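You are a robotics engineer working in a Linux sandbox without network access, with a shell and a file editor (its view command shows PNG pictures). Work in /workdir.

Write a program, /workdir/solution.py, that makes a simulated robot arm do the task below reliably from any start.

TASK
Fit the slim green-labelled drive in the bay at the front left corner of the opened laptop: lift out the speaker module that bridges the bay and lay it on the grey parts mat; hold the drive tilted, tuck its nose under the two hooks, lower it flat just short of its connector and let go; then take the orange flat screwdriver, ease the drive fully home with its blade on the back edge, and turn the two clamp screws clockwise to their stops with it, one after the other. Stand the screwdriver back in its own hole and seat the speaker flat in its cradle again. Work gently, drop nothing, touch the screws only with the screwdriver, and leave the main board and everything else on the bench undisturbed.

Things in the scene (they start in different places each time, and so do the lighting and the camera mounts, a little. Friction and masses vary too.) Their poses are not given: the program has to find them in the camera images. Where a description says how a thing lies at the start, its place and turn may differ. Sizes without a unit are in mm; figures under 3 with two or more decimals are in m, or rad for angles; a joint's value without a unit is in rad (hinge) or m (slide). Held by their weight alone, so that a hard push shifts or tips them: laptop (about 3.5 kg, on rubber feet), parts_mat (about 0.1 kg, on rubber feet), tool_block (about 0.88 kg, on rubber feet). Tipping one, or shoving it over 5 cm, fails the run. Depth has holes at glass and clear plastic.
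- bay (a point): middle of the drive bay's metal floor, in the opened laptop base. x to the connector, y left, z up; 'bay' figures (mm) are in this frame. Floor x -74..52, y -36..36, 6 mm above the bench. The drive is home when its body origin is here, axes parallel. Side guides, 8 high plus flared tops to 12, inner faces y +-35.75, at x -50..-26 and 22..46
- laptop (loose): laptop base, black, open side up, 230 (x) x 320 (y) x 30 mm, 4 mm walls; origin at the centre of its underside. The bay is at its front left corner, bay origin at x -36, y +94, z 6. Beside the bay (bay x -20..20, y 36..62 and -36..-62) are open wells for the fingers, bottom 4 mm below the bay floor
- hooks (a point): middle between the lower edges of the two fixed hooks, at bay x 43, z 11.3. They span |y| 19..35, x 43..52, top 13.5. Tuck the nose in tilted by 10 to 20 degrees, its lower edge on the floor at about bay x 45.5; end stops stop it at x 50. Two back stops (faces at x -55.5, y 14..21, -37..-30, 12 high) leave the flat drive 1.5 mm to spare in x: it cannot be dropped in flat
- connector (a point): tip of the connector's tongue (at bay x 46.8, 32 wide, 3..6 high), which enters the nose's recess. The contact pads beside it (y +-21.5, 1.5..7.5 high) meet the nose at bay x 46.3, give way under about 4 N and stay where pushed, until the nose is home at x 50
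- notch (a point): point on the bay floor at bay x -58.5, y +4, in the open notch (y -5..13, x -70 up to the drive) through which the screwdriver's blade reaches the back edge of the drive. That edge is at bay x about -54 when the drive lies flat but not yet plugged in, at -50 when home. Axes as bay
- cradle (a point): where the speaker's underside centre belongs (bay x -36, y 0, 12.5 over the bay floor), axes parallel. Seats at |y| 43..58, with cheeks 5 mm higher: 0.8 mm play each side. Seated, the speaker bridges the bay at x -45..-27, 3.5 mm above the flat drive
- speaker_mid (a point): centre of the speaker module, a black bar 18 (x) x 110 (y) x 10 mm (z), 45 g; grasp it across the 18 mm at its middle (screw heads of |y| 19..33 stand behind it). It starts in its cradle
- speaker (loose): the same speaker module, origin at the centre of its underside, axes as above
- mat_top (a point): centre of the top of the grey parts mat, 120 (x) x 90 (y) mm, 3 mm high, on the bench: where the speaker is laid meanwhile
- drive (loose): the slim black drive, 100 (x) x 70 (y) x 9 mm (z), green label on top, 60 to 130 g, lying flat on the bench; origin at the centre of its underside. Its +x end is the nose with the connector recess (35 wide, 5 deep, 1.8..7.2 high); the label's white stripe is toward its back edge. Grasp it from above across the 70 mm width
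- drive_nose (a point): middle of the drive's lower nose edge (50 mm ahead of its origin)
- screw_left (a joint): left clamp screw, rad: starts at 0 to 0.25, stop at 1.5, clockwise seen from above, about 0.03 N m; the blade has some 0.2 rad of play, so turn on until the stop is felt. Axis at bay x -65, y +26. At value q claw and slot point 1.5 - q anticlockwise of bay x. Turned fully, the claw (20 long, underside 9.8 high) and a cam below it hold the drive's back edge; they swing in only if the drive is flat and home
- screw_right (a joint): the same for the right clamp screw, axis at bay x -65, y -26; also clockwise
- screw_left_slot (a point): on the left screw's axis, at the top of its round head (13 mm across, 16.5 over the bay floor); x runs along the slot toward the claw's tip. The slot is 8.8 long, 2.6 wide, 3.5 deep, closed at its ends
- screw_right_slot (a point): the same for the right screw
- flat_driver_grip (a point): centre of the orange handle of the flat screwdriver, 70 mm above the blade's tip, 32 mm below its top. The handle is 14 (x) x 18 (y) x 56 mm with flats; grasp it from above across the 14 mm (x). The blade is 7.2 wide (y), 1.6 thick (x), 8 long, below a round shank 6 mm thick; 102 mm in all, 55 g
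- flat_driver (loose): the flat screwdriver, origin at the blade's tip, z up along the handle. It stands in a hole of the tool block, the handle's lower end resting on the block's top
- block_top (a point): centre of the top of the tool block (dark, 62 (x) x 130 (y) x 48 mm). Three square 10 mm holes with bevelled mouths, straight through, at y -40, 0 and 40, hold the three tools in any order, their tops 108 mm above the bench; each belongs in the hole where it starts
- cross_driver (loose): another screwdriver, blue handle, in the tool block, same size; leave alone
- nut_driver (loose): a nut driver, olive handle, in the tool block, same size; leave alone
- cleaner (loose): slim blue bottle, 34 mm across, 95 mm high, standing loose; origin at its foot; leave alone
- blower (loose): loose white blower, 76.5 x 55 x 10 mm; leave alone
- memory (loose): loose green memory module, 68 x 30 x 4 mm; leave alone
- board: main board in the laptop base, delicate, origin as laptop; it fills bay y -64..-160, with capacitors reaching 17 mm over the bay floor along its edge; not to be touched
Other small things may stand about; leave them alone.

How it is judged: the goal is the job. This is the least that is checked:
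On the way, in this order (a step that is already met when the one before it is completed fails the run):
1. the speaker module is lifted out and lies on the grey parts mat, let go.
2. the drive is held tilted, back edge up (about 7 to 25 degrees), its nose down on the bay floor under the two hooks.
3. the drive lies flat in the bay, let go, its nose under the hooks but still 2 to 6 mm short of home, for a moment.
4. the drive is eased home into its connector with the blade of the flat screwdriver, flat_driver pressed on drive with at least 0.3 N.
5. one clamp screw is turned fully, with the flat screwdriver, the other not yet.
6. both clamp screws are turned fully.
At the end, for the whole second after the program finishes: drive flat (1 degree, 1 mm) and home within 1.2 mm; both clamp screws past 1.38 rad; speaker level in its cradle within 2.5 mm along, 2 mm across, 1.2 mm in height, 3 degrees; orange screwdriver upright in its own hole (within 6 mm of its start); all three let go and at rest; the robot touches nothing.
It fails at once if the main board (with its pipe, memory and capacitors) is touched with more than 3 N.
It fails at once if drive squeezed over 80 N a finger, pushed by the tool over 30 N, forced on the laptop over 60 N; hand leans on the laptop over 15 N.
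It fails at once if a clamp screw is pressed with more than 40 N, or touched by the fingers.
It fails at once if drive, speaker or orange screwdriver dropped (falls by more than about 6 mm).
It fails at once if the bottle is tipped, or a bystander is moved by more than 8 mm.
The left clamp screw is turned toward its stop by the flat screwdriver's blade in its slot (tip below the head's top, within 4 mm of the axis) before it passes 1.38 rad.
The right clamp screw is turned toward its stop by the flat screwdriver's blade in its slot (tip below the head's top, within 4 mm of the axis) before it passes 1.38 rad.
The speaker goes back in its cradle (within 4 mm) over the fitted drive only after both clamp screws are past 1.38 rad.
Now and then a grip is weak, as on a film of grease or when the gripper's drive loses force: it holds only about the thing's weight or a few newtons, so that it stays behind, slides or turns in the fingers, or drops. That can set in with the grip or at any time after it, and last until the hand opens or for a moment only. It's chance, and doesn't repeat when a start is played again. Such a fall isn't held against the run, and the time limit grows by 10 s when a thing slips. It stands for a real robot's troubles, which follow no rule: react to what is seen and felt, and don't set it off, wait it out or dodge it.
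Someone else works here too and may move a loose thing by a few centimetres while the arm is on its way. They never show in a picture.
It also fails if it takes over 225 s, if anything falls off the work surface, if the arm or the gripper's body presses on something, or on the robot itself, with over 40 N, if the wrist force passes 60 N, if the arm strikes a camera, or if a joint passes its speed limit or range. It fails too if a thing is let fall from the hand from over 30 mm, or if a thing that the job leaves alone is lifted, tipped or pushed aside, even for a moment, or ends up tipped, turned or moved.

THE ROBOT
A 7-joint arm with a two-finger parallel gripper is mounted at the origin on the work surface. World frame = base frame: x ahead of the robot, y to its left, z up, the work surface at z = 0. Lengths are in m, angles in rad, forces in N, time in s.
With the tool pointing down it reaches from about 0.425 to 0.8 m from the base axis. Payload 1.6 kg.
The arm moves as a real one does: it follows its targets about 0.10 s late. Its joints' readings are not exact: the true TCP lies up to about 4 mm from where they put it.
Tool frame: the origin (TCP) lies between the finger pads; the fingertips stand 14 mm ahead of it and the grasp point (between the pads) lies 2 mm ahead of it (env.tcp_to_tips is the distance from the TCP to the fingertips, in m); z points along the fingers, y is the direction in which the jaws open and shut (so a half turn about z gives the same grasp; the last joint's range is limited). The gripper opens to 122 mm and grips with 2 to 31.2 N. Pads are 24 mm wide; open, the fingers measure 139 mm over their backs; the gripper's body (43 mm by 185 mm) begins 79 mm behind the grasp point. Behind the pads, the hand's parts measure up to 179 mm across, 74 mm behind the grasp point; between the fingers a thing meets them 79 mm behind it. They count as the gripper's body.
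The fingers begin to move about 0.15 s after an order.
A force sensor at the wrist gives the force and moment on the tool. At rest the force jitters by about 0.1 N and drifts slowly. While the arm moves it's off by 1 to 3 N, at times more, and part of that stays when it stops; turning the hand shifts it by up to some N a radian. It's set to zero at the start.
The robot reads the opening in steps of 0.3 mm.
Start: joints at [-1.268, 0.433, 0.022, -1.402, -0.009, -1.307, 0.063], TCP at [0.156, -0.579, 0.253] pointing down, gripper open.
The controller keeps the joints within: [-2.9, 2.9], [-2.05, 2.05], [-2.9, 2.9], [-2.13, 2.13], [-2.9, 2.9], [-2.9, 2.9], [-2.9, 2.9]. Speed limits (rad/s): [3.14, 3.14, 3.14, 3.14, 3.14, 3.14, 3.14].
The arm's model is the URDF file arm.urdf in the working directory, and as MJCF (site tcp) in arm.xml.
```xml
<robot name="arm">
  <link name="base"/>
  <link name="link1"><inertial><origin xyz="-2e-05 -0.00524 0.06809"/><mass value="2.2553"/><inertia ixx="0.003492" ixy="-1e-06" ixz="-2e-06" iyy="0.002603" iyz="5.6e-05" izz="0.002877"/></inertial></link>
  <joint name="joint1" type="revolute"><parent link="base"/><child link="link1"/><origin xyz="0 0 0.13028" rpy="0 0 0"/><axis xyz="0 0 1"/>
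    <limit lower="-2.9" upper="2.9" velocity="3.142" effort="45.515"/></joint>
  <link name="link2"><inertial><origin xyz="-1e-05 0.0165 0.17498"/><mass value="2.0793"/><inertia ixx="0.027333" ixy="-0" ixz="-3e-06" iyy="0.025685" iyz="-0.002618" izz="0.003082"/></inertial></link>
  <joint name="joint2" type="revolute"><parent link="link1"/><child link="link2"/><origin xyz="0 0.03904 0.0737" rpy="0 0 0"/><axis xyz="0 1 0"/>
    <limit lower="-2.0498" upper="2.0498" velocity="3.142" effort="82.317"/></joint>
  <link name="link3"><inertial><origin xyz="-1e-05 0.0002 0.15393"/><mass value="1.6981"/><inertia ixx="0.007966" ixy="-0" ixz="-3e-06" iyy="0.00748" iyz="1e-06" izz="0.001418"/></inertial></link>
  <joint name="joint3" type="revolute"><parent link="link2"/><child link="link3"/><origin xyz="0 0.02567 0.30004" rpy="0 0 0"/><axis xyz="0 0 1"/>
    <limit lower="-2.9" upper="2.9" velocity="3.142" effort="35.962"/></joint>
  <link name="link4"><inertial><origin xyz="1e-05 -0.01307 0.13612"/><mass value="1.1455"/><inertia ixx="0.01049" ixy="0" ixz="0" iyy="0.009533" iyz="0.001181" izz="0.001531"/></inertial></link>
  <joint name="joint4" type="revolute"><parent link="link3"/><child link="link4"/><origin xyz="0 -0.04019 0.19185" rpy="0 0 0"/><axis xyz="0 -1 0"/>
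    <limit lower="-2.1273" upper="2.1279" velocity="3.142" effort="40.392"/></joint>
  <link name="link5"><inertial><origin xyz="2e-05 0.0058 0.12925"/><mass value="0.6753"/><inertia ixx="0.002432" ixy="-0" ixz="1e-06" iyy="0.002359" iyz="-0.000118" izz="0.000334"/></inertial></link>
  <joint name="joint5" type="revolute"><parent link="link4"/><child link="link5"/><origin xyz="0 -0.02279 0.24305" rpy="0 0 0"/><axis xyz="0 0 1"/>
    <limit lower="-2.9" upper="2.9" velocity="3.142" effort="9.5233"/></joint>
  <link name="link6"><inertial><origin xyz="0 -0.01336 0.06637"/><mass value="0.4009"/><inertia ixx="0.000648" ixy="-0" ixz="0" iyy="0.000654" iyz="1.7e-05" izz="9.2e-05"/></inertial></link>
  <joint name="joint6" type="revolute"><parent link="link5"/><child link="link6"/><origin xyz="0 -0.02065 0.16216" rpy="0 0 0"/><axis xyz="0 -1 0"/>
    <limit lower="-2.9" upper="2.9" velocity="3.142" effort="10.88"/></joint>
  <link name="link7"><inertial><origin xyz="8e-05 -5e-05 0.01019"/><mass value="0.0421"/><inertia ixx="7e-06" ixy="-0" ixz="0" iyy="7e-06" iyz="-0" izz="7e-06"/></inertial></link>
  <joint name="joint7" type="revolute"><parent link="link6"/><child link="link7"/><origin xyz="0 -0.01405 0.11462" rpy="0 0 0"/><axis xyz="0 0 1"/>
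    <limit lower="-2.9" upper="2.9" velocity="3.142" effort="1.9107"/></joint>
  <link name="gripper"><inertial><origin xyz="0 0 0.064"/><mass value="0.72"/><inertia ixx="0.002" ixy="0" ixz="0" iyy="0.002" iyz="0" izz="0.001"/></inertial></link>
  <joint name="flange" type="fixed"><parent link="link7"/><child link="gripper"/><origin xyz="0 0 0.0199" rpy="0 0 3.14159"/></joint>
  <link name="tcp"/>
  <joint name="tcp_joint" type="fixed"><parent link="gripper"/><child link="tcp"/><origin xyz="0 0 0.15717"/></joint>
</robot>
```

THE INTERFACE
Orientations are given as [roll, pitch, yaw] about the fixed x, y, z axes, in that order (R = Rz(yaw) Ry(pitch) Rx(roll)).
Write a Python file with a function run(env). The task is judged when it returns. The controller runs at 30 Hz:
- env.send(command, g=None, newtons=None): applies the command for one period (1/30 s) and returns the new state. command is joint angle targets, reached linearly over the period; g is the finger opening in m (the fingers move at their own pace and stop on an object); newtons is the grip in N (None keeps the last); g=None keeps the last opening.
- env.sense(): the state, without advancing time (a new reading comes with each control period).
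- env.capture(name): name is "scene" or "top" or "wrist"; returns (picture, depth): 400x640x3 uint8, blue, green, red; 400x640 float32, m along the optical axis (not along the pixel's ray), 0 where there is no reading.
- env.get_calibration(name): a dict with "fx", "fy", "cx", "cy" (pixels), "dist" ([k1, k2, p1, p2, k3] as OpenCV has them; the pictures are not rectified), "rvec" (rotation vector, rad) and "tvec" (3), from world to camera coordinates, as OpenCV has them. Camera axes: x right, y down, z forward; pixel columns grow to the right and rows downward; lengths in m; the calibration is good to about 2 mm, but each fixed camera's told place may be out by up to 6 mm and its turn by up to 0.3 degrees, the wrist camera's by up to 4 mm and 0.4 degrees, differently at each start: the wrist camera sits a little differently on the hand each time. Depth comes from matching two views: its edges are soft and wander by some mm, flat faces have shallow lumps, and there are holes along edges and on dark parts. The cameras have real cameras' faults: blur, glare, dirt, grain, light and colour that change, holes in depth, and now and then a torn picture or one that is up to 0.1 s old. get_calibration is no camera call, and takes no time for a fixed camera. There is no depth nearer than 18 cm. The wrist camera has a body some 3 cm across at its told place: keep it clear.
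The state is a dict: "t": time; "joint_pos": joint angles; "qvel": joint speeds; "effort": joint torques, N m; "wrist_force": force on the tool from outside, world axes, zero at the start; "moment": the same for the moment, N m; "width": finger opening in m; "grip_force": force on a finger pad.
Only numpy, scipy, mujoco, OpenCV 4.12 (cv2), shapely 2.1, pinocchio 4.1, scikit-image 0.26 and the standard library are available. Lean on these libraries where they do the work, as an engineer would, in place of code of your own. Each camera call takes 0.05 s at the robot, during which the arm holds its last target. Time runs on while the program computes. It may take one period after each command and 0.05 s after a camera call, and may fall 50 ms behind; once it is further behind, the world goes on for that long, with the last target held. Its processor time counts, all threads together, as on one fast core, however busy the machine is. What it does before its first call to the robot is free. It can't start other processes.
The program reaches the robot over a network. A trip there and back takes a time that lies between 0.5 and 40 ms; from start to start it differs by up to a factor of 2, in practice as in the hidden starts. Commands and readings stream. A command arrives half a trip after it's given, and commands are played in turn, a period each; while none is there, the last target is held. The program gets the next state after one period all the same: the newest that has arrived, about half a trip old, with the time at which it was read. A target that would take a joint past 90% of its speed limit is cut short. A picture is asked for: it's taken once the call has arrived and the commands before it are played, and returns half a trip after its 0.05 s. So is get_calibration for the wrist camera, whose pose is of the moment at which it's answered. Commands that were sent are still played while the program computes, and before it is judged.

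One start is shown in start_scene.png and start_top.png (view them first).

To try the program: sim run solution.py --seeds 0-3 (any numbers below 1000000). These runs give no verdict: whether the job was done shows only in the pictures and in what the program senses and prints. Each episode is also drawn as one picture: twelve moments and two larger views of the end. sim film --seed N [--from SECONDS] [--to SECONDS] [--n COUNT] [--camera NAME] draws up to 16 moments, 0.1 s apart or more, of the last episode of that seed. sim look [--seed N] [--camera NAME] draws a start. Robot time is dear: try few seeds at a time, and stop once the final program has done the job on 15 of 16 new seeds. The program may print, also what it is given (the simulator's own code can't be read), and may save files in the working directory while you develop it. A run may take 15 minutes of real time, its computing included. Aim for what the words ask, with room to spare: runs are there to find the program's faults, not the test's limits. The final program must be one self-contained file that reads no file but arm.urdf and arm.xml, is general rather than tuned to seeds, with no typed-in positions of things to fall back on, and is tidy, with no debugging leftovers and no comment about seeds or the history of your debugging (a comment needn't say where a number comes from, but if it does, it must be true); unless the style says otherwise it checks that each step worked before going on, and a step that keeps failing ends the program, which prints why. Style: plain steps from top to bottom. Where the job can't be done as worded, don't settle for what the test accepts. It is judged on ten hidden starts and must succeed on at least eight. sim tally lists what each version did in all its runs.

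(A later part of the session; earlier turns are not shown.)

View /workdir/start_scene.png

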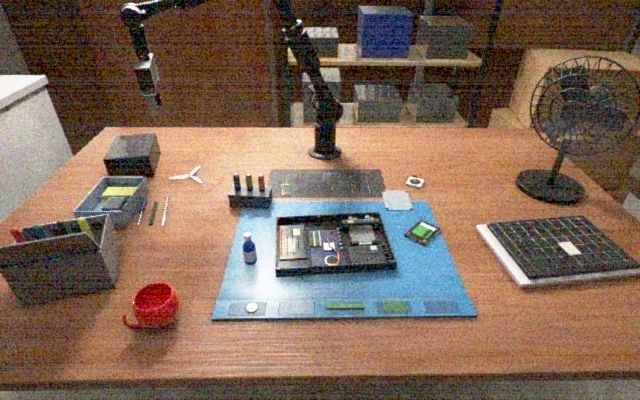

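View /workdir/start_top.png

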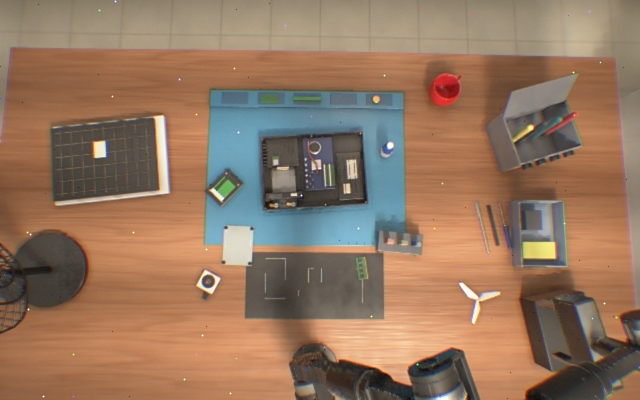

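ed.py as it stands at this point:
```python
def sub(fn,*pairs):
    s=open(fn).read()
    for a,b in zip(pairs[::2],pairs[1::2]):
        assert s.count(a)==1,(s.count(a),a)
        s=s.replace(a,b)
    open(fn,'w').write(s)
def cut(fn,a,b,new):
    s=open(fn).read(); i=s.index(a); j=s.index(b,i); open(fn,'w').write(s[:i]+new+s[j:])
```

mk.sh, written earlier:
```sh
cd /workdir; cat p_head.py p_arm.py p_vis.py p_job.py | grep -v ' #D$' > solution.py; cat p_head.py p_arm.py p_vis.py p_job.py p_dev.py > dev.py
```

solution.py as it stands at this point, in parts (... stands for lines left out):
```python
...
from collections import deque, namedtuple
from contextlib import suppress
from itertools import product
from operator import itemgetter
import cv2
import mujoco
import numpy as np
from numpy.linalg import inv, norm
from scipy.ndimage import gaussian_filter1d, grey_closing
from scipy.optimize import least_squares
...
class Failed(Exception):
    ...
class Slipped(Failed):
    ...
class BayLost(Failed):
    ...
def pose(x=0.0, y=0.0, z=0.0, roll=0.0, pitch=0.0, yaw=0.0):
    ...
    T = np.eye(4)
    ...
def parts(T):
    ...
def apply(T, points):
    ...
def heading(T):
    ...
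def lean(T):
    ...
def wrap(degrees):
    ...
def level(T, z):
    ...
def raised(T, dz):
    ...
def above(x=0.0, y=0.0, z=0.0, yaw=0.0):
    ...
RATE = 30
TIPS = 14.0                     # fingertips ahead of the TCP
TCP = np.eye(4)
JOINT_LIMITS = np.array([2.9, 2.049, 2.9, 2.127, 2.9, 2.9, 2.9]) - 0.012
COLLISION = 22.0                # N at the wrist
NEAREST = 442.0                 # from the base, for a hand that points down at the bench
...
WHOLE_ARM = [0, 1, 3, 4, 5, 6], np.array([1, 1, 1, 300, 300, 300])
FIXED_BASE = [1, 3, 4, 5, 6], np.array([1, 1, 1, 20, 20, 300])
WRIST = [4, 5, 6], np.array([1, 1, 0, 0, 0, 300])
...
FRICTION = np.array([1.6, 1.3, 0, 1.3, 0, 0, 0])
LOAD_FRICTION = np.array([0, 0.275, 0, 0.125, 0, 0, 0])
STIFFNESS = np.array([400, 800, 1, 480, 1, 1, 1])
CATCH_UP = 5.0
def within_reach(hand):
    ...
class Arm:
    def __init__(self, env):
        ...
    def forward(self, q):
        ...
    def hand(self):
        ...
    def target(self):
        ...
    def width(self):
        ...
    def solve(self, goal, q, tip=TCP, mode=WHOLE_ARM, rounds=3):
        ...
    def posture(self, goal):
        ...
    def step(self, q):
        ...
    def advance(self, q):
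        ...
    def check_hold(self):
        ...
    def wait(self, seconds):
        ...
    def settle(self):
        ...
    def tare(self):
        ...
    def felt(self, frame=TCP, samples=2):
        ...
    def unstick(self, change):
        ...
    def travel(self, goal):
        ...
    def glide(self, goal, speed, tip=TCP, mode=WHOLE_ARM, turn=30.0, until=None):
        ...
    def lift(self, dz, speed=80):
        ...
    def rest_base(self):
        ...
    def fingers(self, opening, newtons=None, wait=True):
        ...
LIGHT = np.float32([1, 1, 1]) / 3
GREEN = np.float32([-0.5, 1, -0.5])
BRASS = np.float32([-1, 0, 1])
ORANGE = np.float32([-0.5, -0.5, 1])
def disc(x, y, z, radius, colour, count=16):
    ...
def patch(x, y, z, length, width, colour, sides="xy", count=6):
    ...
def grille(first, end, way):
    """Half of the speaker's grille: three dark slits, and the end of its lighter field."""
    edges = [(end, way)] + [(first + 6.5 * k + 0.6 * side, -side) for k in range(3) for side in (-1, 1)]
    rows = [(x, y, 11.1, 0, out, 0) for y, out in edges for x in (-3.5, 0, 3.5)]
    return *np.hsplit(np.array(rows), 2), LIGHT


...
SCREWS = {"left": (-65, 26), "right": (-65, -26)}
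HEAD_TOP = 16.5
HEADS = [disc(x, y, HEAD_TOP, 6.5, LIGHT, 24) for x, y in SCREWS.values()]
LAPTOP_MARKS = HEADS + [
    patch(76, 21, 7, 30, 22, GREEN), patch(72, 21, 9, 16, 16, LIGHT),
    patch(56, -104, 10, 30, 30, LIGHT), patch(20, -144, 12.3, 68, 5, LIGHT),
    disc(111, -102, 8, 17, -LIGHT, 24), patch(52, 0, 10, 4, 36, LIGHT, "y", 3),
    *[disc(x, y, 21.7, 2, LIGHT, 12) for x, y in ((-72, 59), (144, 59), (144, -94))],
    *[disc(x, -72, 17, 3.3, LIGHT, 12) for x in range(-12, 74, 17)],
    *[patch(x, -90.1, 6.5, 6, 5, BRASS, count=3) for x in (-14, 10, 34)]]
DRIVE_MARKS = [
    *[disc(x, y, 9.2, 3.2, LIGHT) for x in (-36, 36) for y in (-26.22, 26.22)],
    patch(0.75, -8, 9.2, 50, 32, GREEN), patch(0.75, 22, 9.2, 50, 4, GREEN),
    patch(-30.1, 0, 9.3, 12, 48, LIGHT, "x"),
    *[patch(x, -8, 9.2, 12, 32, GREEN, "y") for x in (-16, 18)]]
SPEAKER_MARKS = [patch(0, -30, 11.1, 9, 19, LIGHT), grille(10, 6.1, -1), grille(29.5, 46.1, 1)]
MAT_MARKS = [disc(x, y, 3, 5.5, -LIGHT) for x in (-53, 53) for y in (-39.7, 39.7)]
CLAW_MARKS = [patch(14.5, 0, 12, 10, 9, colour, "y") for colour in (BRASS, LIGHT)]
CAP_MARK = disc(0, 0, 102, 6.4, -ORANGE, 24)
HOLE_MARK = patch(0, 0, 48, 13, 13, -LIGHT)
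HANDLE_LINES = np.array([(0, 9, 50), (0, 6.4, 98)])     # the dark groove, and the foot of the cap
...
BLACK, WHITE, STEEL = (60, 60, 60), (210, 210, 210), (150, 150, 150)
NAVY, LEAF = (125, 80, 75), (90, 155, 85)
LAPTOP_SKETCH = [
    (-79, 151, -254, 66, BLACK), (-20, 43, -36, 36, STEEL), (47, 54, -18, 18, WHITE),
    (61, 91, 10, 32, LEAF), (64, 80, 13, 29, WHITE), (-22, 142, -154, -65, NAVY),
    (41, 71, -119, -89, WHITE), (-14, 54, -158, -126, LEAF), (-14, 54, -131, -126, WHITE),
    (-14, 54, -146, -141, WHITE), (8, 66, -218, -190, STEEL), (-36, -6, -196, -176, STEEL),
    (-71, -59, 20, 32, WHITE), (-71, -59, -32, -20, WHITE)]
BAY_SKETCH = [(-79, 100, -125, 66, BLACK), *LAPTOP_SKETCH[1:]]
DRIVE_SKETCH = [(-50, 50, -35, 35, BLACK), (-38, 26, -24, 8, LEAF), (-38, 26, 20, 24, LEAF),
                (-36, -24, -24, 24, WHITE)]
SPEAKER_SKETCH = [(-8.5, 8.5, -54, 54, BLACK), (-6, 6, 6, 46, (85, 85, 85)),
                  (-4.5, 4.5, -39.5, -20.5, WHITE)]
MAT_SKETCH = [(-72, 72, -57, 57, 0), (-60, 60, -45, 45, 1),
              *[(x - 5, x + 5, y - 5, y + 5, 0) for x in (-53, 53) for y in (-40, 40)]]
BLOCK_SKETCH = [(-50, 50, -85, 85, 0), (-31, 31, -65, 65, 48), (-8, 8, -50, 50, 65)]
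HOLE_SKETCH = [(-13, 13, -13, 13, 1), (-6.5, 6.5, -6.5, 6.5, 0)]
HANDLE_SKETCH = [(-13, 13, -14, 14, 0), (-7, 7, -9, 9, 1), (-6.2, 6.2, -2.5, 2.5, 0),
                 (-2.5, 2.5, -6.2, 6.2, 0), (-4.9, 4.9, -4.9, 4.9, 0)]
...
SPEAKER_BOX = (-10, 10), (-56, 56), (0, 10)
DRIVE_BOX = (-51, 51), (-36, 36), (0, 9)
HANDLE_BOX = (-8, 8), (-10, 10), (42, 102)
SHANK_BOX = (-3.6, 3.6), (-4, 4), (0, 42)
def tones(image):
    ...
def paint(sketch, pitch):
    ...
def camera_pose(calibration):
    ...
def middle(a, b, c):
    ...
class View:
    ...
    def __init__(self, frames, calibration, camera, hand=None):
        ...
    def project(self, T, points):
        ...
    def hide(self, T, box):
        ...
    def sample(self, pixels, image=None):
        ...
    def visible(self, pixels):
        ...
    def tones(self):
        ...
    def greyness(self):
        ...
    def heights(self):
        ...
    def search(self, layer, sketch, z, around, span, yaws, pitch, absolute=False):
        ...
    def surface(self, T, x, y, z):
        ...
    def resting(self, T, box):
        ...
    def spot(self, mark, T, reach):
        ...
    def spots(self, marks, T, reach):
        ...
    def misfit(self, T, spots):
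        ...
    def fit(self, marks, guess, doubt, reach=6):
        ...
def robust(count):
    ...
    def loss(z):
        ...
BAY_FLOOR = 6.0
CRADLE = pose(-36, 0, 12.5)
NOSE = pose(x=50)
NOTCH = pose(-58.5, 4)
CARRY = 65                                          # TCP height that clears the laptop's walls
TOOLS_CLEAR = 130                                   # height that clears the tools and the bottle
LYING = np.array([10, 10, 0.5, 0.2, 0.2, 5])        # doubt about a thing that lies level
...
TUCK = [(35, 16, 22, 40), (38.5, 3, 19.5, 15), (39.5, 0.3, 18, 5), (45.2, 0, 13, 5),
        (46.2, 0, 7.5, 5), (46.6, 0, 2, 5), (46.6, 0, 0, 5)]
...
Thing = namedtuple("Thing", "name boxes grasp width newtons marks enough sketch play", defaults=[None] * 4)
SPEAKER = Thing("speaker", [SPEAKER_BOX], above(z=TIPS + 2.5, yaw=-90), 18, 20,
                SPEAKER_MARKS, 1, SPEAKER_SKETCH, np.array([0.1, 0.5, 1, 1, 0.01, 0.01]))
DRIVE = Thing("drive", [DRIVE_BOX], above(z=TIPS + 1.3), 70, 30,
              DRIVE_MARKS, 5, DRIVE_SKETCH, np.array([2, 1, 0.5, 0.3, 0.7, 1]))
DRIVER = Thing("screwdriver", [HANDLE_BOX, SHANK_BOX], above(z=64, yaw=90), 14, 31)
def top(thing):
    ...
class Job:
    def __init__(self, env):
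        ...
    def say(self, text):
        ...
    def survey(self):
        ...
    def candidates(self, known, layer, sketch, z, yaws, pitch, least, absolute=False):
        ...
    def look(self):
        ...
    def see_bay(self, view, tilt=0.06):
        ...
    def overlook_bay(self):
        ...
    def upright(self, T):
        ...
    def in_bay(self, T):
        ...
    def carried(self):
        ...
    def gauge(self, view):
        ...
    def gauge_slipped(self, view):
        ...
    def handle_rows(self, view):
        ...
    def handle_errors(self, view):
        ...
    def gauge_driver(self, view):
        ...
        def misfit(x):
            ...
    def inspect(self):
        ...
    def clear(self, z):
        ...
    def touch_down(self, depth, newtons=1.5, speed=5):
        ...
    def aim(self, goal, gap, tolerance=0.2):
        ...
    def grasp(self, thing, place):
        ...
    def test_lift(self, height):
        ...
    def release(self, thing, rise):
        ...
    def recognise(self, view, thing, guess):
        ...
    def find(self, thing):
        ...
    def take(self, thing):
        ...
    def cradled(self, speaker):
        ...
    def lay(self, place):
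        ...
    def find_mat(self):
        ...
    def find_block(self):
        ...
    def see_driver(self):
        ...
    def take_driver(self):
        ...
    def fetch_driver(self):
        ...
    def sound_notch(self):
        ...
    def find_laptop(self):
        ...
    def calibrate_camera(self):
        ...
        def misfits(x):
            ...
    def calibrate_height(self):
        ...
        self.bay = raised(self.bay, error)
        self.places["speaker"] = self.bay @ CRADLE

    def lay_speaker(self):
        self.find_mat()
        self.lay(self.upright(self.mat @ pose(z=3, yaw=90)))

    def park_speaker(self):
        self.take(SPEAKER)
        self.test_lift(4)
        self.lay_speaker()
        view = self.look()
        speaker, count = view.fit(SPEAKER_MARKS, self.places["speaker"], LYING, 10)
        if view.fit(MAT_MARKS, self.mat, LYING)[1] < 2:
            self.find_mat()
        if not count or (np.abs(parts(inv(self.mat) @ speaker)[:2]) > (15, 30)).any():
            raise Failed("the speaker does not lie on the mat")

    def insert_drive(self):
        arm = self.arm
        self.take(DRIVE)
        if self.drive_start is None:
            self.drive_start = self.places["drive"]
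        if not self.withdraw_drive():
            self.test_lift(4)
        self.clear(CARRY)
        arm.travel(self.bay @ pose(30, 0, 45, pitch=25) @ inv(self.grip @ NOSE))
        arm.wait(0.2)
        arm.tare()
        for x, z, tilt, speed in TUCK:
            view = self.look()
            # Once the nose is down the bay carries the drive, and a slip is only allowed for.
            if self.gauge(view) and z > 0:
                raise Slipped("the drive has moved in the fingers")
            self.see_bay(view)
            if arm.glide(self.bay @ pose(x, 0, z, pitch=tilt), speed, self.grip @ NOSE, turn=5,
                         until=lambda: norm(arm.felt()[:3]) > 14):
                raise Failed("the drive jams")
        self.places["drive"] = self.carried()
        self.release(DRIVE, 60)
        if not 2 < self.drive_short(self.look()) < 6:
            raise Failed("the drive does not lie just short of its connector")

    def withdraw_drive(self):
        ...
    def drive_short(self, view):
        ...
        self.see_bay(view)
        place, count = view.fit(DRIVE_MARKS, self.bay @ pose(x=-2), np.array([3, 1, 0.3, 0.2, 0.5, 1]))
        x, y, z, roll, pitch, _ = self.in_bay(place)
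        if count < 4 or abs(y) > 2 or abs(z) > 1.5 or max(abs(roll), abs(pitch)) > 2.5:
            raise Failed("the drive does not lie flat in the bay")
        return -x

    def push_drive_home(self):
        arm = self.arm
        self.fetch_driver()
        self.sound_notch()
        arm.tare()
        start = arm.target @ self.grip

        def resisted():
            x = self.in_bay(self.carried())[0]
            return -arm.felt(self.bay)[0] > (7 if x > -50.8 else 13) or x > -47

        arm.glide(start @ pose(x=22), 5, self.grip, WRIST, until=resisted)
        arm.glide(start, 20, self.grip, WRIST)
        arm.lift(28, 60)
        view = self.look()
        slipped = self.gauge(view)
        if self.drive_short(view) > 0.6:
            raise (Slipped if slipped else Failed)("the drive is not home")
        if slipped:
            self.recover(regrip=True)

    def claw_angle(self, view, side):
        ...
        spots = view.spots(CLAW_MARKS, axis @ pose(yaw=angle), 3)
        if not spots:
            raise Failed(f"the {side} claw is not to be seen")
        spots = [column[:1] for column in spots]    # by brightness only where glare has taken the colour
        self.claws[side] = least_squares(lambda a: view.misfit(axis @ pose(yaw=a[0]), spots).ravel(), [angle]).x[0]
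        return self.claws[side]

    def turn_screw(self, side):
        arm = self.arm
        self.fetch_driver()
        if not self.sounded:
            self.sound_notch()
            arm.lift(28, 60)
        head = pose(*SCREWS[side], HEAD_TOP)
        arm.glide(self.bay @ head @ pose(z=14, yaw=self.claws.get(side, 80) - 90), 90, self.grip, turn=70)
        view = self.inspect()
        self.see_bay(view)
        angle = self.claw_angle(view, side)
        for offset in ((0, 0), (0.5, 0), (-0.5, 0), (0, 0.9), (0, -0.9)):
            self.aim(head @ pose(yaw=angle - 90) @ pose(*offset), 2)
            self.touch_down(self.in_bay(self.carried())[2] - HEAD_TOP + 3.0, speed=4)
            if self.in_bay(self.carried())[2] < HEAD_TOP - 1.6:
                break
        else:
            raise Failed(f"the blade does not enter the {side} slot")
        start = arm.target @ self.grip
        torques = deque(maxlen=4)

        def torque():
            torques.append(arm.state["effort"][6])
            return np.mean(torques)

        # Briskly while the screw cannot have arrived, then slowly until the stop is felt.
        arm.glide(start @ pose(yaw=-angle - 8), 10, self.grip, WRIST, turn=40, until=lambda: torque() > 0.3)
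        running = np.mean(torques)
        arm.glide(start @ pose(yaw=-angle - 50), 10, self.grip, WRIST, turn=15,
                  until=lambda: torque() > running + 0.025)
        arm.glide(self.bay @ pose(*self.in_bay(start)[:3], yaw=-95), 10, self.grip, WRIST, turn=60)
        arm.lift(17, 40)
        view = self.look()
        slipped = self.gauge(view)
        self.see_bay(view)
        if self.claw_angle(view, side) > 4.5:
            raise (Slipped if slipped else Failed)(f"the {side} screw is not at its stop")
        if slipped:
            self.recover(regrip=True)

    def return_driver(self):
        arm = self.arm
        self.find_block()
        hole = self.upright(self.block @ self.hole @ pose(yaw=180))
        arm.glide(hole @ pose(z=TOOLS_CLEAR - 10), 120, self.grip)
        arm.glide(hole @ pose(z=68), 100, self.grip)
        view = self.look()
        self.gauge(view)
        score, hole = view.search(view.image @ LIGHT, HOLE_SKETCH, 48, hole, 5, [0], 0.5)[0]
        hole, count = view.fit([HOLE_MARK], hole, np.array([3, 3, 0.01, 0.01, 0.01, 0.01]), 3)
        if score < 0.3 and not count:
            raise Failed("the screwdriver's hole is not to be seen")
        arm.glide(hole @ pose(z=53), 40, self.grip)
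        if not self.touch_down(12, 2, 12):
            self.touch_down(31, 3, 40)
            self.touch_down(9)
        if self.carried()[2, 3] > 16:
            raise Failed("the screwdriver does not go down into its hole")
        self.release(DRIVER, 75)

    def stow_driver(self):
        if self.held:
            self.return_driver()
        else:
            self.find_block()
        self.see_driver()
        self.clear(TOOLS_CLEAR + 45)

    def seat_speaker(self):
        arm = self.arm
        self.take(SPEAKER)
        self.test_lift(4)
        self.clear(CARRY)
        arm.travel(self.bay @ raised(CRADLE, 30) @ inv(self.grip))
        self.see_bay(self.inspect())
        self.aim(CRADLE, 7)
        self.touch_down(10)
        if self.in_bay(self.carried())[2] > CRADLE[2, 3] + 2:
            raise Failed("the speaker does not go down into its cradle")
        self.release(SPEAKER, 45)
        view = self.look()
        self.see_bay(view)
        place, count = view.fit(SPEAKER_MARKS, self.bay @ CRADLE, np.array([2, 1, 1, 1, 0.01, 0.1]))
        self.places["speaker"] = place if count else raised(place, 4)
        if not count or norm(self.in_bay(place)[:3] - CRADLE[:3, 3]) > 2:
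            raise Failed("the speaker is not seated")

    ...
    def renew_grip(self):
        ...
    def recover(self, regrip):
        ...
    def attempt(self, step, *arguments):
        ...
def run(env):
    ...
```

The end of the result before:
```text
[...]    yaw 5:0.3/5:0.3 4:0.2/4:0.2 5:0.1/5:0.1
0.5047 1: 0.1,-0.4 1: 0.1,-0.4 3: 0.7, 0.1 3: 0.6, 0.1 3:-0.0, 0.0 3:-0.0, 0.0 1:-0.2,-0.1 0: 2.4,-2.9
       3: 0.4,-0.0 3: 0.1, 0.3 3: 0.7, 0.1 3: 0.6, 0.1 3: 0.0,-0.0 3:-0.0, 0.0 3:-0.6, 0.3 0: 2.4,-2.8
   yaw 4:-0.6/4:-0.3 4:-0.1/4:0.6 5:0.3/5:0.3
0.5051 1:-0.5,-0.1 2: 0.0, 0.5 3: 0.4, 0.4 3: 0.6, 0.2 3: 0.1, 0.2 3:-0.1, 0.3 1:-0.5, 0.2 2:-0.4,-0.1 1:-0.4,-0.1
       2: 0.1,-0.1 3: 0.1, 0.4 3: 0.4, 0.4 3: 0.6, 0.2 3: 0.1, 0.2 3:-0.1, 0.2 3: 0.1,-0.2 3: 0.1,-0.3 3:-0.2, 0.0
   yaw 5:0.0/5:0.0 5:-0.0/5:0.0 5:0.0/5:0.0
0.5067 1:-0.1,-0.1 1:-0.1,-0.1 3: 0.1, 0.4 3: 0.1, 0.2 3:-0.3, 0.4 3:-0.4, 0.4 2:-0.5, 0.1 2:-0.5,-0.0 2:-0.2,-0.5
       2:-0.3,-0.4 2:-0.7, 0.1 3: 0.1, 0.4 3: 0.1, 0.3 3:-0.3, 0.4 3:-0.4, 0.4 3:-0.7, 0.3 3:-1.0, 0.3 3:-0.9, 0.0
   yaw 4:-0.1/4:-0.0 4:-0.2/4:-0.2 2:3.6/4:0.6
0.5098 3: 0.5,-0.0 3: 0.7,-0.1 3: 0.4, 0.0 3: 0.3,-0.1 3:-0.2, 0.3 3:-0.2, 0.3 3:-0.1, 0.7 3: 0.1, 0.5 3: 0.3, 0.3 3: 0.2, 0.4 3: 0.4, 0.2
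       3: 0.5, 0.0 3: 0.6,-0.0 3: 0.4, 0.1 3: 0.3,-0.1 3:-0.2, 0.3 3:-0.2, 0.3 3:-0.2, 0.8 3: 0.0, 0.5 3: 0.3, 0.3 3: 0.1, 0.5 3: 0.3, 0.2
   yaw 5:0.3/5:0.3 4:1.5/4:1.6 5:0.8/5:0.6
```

```bash
cd /workdir; python3 - <<'E'
from ed import *
sub('p_vis.py','''"""Half of the speaker's grille: three dark slits, and the end of its lighter field."""''','''"""Half of the speaker's faint grille: three dark slits, and the end of its lighter field."""''',
 'return *np.hsplit(np.array(rows), 2), LIGHT','return *np.hsplit(np.array(rows), 2), 2.5 * LIGHT')
sub('p_job.py','''        arm.glide(start, 20, self.grip, WRIST)
        arm.lift(28, 60)
        view = self.look()
        slipped = self.gauge(view)
        if self.drive_short(view) > 0.6:
            raise (Slipped if slipped else Failed)("the drive is not home")
''','''        yielded = self.in_bay(self.carried())[0] > -47.5    # further than a firmly held blade can go
        arm.glide(start, 20, self.grip, WRIST)
        arm.lift(28, 60)
        view = self.look()
        slipped = self.gauge(view)
        if self.drive_short(view) > 0.6:
            raise (Slipped if slipped or yielded else Failed)("the drive is not home")
''')
E
sh mk.sh; python3 -m pyflakes solution.py; awk 'length>120' solution.py; grep -n "#" solution.py | cut -c1-170; python3 - <<'E'
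import re
s=open('solution.py').read()
for n in set(re.findall(r'def (\w+)',s)+re.findall(r'^([A-Z_]+)\b',s,re.M)+re.findall(r'self\.(\w+)',s)):
    if len(re.findall(r'\b'+n+r'\b',s))<2: print('unused',n)
E
sed -n '/def sound_notch/,/def find_laptop/p' solution.py
```

```text
        starts = [(self.q, 0, 0.02)] if abs(self.q[6]) > 2 and abs(wrap(heading(goal) - heading(self.target))) < 20 else []
34:# ---------------------------------------------------------------- poses
79:# ---------------------------------------------------------------- the arm
82:TIPS = 14.0                     # fingertips ahead of the TCP
85:COLLISION = 22.0                # N at the wrist
86:NEAREST = 442.0                 # from the base, for a hand that points down at the bench
88:# Which joints make a move, and the weights of x, y, z and the turns about them.
89:# The big joints stick and have backlash, so small sideways moves are left to the wrist.
94:# The servos, as identified from the joint torques: friction (N m, and per N m of load),
95:# stiffness (N m/rad) and the rate (1/s) at which their integrators take over an error.
119:        self.held_width = None      # the opening while something is held
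120:        self.lost_at = None         # where the hand was when it left the fingers
164:        # Each start comes with the room that it must leave the elbow and the last joint.
245:            arch = 30 * abs(change[2]) * np.sin(np.pi * share)      # a swinging elbow bends the path
287:# ---------------------------------------------------------------- what things look like
289:# Weights of blue, green and red that make a mark stand out from its surroundings.
323:# Marks in each thing's own frame (the laptop's in the bay frame). Sizes that the task does
324:# not give were measured in wrist pictures.
345:HANDLE_LINES = np.array([(0, 9, 50), (0, 6.4, 98)])     # the dark groove, and the foot of the cap
347:# Sketches for the coarse search: rectangles (x from, to, y from, to, value), the outermost first.
368:# Boxes round the things, as far as they hide what lies behind them.
391:# ---------------------------------------------------------------- pictures
458:        plan += np.random.default_rng(0).normal(0, 1, plan.shape).astype(np.float32)  # no flat spots
577:# ---------------------------------------------------------------- the job
583:CARRY = 65                                          # TCP height that clears the laptop's walls
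584:TOOLS_CLEAR = 130                                   # height that clears the tools and the bottle
585:LYING = np.array([10, 10, 0.5, 0.2, 0.2, 5])        # doubt about a thing that lies level
587:# The nose's way into the bay: x, z, tilt, speed. The tilt shrinks all the way, so that no
588:# joint has to turn back while the nose is in the bay.
592:# enough: marks needed to trust a fit; grasp: the hand in the thing's frame;
593:# play: doubt about its pose between the pads
614:        self.places = {}                    # where speaker and drive were last known to lie
615:        self.claws = {}                     # their angles when last seen
616:        self.row_errors = None              # handle rows seen less those expected, with a sound grip
617:        self.sounded = False                # whether the held blade's tip has been found by touch
618:        self.held = self.grip = None        # the thing in the hand, and its pose there
623:    # ------------------------------------------------------------ seeing
684:    # ------------------------------------------------------------ the thing in the hand
721:        orange = grey_closing(colours @ ORANGE, 21)     # bridges the highlight on the top edge
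751:    # ------------------------------------------------------------ handling
795:        # The pads centre and align the thing; only its place in their plane is left as it lay.
819:        for z in (guess[2, 3], 18):         # as it lay, or on top of something in the laptop
826:                if resting[2, 3] > 6.5:     # perhaps aslant
889:            beside = [guess @ above(-20, y, CARRY + 15) for y in (-85, 85)]     # so that the hand hides none of it
965:        # What the groove is still out by is half put down to the handle sitting off centre (2 px/mm).
970:    # ------------------------------------------------------------ the steps
1049:            # Once the nose is down the bay carries the drive, and a slip is only allowed for.
1091:        yielded = self.in_bay(self.carried())[0] > -47.5    # further than a firmly held blade can go
1110:        spots = [column[:1] for column in spots]    # by brightness only where glare has taken the colour
1139:        # Briskly while the screw cannot have arrived, then slowly until the stop is felt.
1201:    # ------------------------------------------------------------ when a step fails
    def sound_notch(self):
        """Touch the notch's floor with the blade, to learn exactly where its tip is."""
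        arm = self.arm
        self.aim(NOTCH, 14, 0.5)
        blocked = self.touch_down(10.5, 2, 15)
        if blocked or not self.touch_down(8):
            raise Failed("the blade does not find the notch's floor")
        height = self.in_bay(self.carried())[2]
        self.grip = self.grip @ pose(z=-height)
        arm.lift(3, 15)
        view = self.look()
        errors = self.handle_errors(view)
        # What the groove is still out by is half put down to the handle sitting off centre (2 px/mm).
        self.grip = pose(x=np.clip(-errors[0] / 4, -1, 1)) @ self.grip
        self.row_errors = self.handle_errors(view)
        self.sounded = True

    # ------------------------------------------------------------ the steps

    def find_laptop(self):
```

```bash
cd /workdir; python3 - <<'E'
from ed import *
sub('p_arm.py','''        # Each start comes with the room that it must leave the elbow and the last joint.
        starts = [(self.q, 0, 0.02)] if abs(self.q[6]) > 2 and abs(wrap(heading(goal) - heading(self.target))) < 20 else []
''','''        keep = abs(self.q[6]) > 2 and abs(wrap(heading(goal) - heading(self.target))) < 20
        # Each start comes with the room that it must leave the elbow and the last joint.
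        starts = [(self.q, 0, 0.02)] if keep else []
''')
sub('p_job.py','''# enough: marks needed to trust a fit; grasp: the hand in the thing's frame;
# play: doubt about its pose between the pads''','''# grasp: the hand in the thing's frame; enough: marks needed to trust a fit;
# play: doubt about its pose between the pads''',
'''        # What the groove is still out by is half put down to the handle sitting off centre (2 px/mm).''',
'''        # Half of the groove's remaining error is taken as the handle sitting off centre (2 px/mm).''',
'''    def park_speaker(self):
''','''    def park_speaker(self):
        """Lift the speaker out and lay it on the mat."""
''','''    def insert_drive(self):
''','''    def insert_drive(self):
        """Tuck the drive's nose under the hooks, lower it flat and let go."""
''','''    def push_drive_home(self):
''','''    def push_drive_home(self):
        """Press the blade on the drive's back edge until the end stops are felt."""
''','''    def turn_screw(self, side):
''','''    def turn_screw(self, side):
        """Set the blade in a clamp screw's slot and turn it to its stop."""
''','''    def return_driver(self):
''','''    def return_driver(self):
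        """Lower the held screwdriver into its hole and let go."""
''','''    def stow_driver(self):
''','''    def stow_driver(self):
        """Put the screwdriver back, and see that it stands there."""
''','''    def seat_speaker(self):
''','''    def seat_speaker(self):
        """Fetch the speaker from the mat and lower it into its cradle."""
''')
E
sh mk.sh; python3 -m pyflakes solution.py; md5sum solution.py; sim run solution.py --seeds 100-103 | tee f1.txt
```

```text
89fc614f373208697165e318ee69c01e  solution.py
seed 100: ran (144.54 s, 1.95 s of it while the program computed)
  peaks (forces smoothed over 0.04 s; joint_speed as a share of its limit): {'wrist_N': 8.05, 'joint_speed': 0.7}
  printed:
     143.2 s  Done.
seed 101: ran (144.53 s, 1.68 s of it while the program computed)
  peaks (forces smoothed over 0.04 s; joint_speed as a share of its limit): {'wrist_N': 7.89, 'joint_speed': 0.69}
  printed:
     143.2 s  Done.
seed 102: ran (145.8 s, 1.61 s of it while the program computed)
  peaks (forces smoothed over 0.04 s; joint_speed as a share of its limit): {'wrist_N': 7.86, 'joint_speed': 0.71}; upsets: ['parts_mat was moved 26 mm at 4.0 s']
  printed:
     144.5 s  Done.
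seed 103: ran (178.62 s, 2.67 s of it while the program computed)
  peaks (forces smoothed over 0.04 s; joint_speed as a share of its limit): {'wrist_N': 7.97, 'joint_speed': 0.74}; upsets: ['parts_mat was moved 18 mm at 21.5 s']
  printed:
     141.0 s  seat_speaker: the speaker has moved in the fingers
     161.2 s  seat_speaker: the speaker has moved in the fingers
     177.3 s  Done.
seed 100 drawn, picture: /workdir/pics/film_52_100.png
seed 101 drawn, picture: /workdir/pics/film_52_101.png
seed 102 drawn, picture: /workdir/pics/film_52_102.png
seed 103 drawn, picture: /workdir/pics/film_52_103.png
4 run
```

View /workdir/pics/film_52_103.png

```bash
cd /workdir; sim run solution.py --seeds 104-107 | tee f2.txt
```

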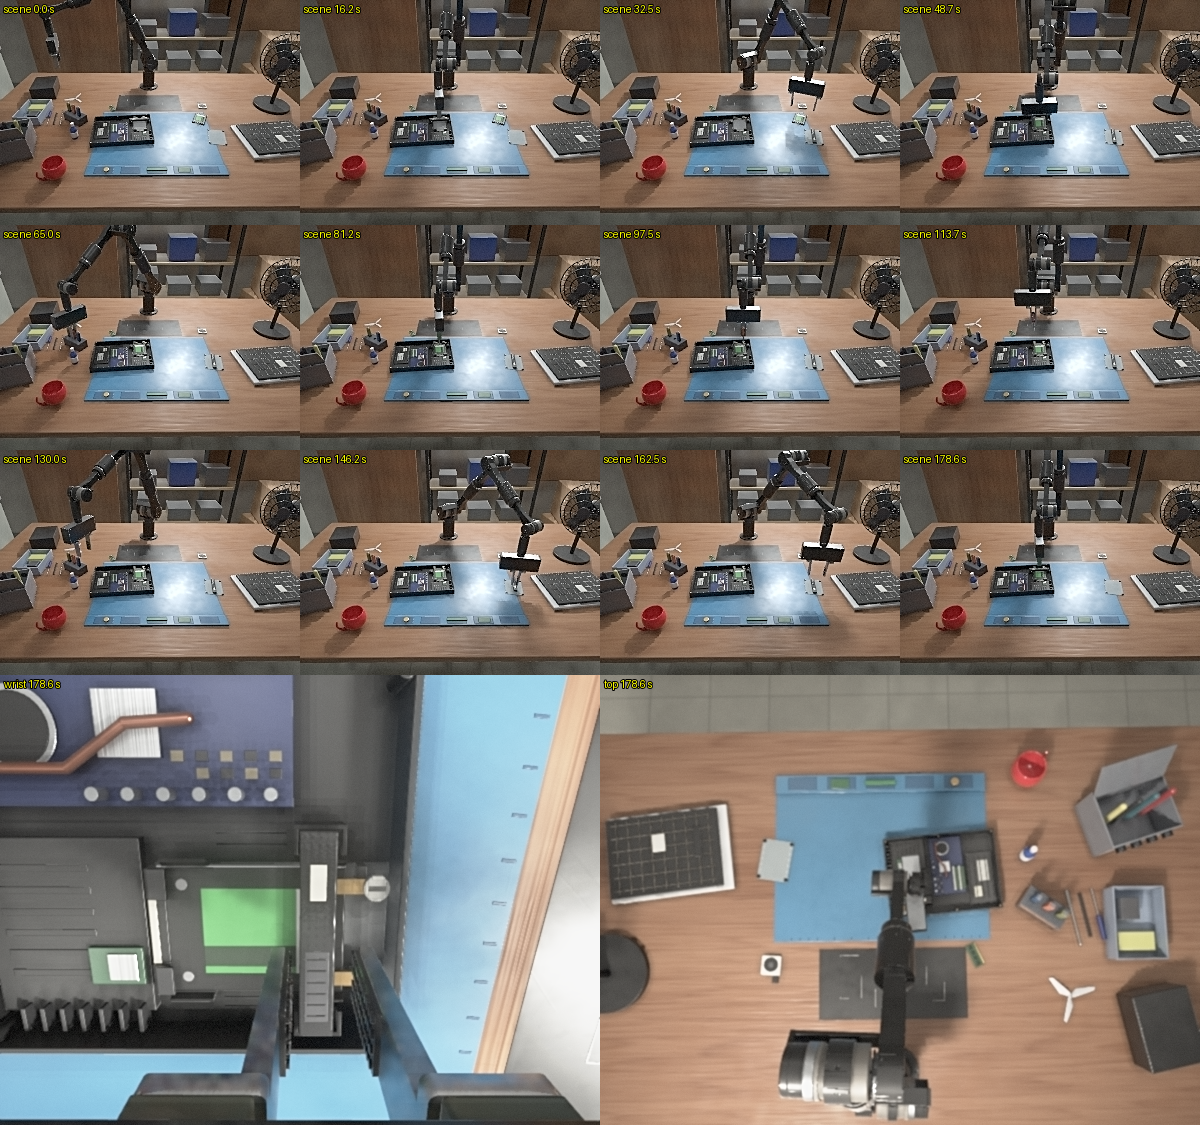

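```text
seed 104: ran (146.95 s, 1.88 s of it while the program computed)
  peaks (forces smoothed over 0.04 s; joint_speed as a share of its limit): {'wrist_N': 7.96, 'joint_speed': 0.75}
  printed:
     145.7 s  Done.
seed 105: ran (180.18 s, 3.38 s of it while the program computed)
  peaks (forces smoothed over 0.04 s; joint_speed as a share of its limit): {'wrist_N': 7.93, 'joint_speed': 0.74}; upsets: ['parts_mat was moved 29 mm at 4.6 s']
  printed:
     140.5 s  seat_speaker: the speaker has moved in the fingers
     150.8 s  seat_speaker: the speaker has moved in the fingers
     178.9 s  Done.
seed 106: ran (182.52 s, 2.51 s of it while the program computed)
  peaks (forces smoothed over 0.04 s; joint_speed as a share of its limit): {'wrist_N': 7.59, 'joint_speed': 0.73}
  printed:
      69.0 s  push_drive_home: the screwdriver has moved in the fingers
     181.2 s  Done.
seed 107: ran (138.25 s, 1.57 s of it while the program computed)
  peaks (forces smoothed over 0.04 s; joint_speed as a share of its limit): {'wrist_N': 6.59, 'joint_speed': 0.73}
  printed:
      71.4 s  push_drive_home: the screwdriver has moved in the fingers
     101.8 s  push_drive_home: the screwdriver has moved in the fingers
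     129.3 s  push_drive_home: the screwdriver has moved in the fingers
     136.9 s  push_drive_home: the screwdriver does not go down into its hole
     136.9 s  Stopped: push_drive_home keeps failing: the screwdriver does not go down into its hole
seed 104 drawn, picture: /workdir/pics/film_56_104.png
seed 105 drawn, picture: /workdir/pics/film_56_105.png
seed 106 drawn, picture: /workdir/pics/film_56_106.png
seed 107 drawn, picture: /workdir/pics/film_56_107.png
4 run
```

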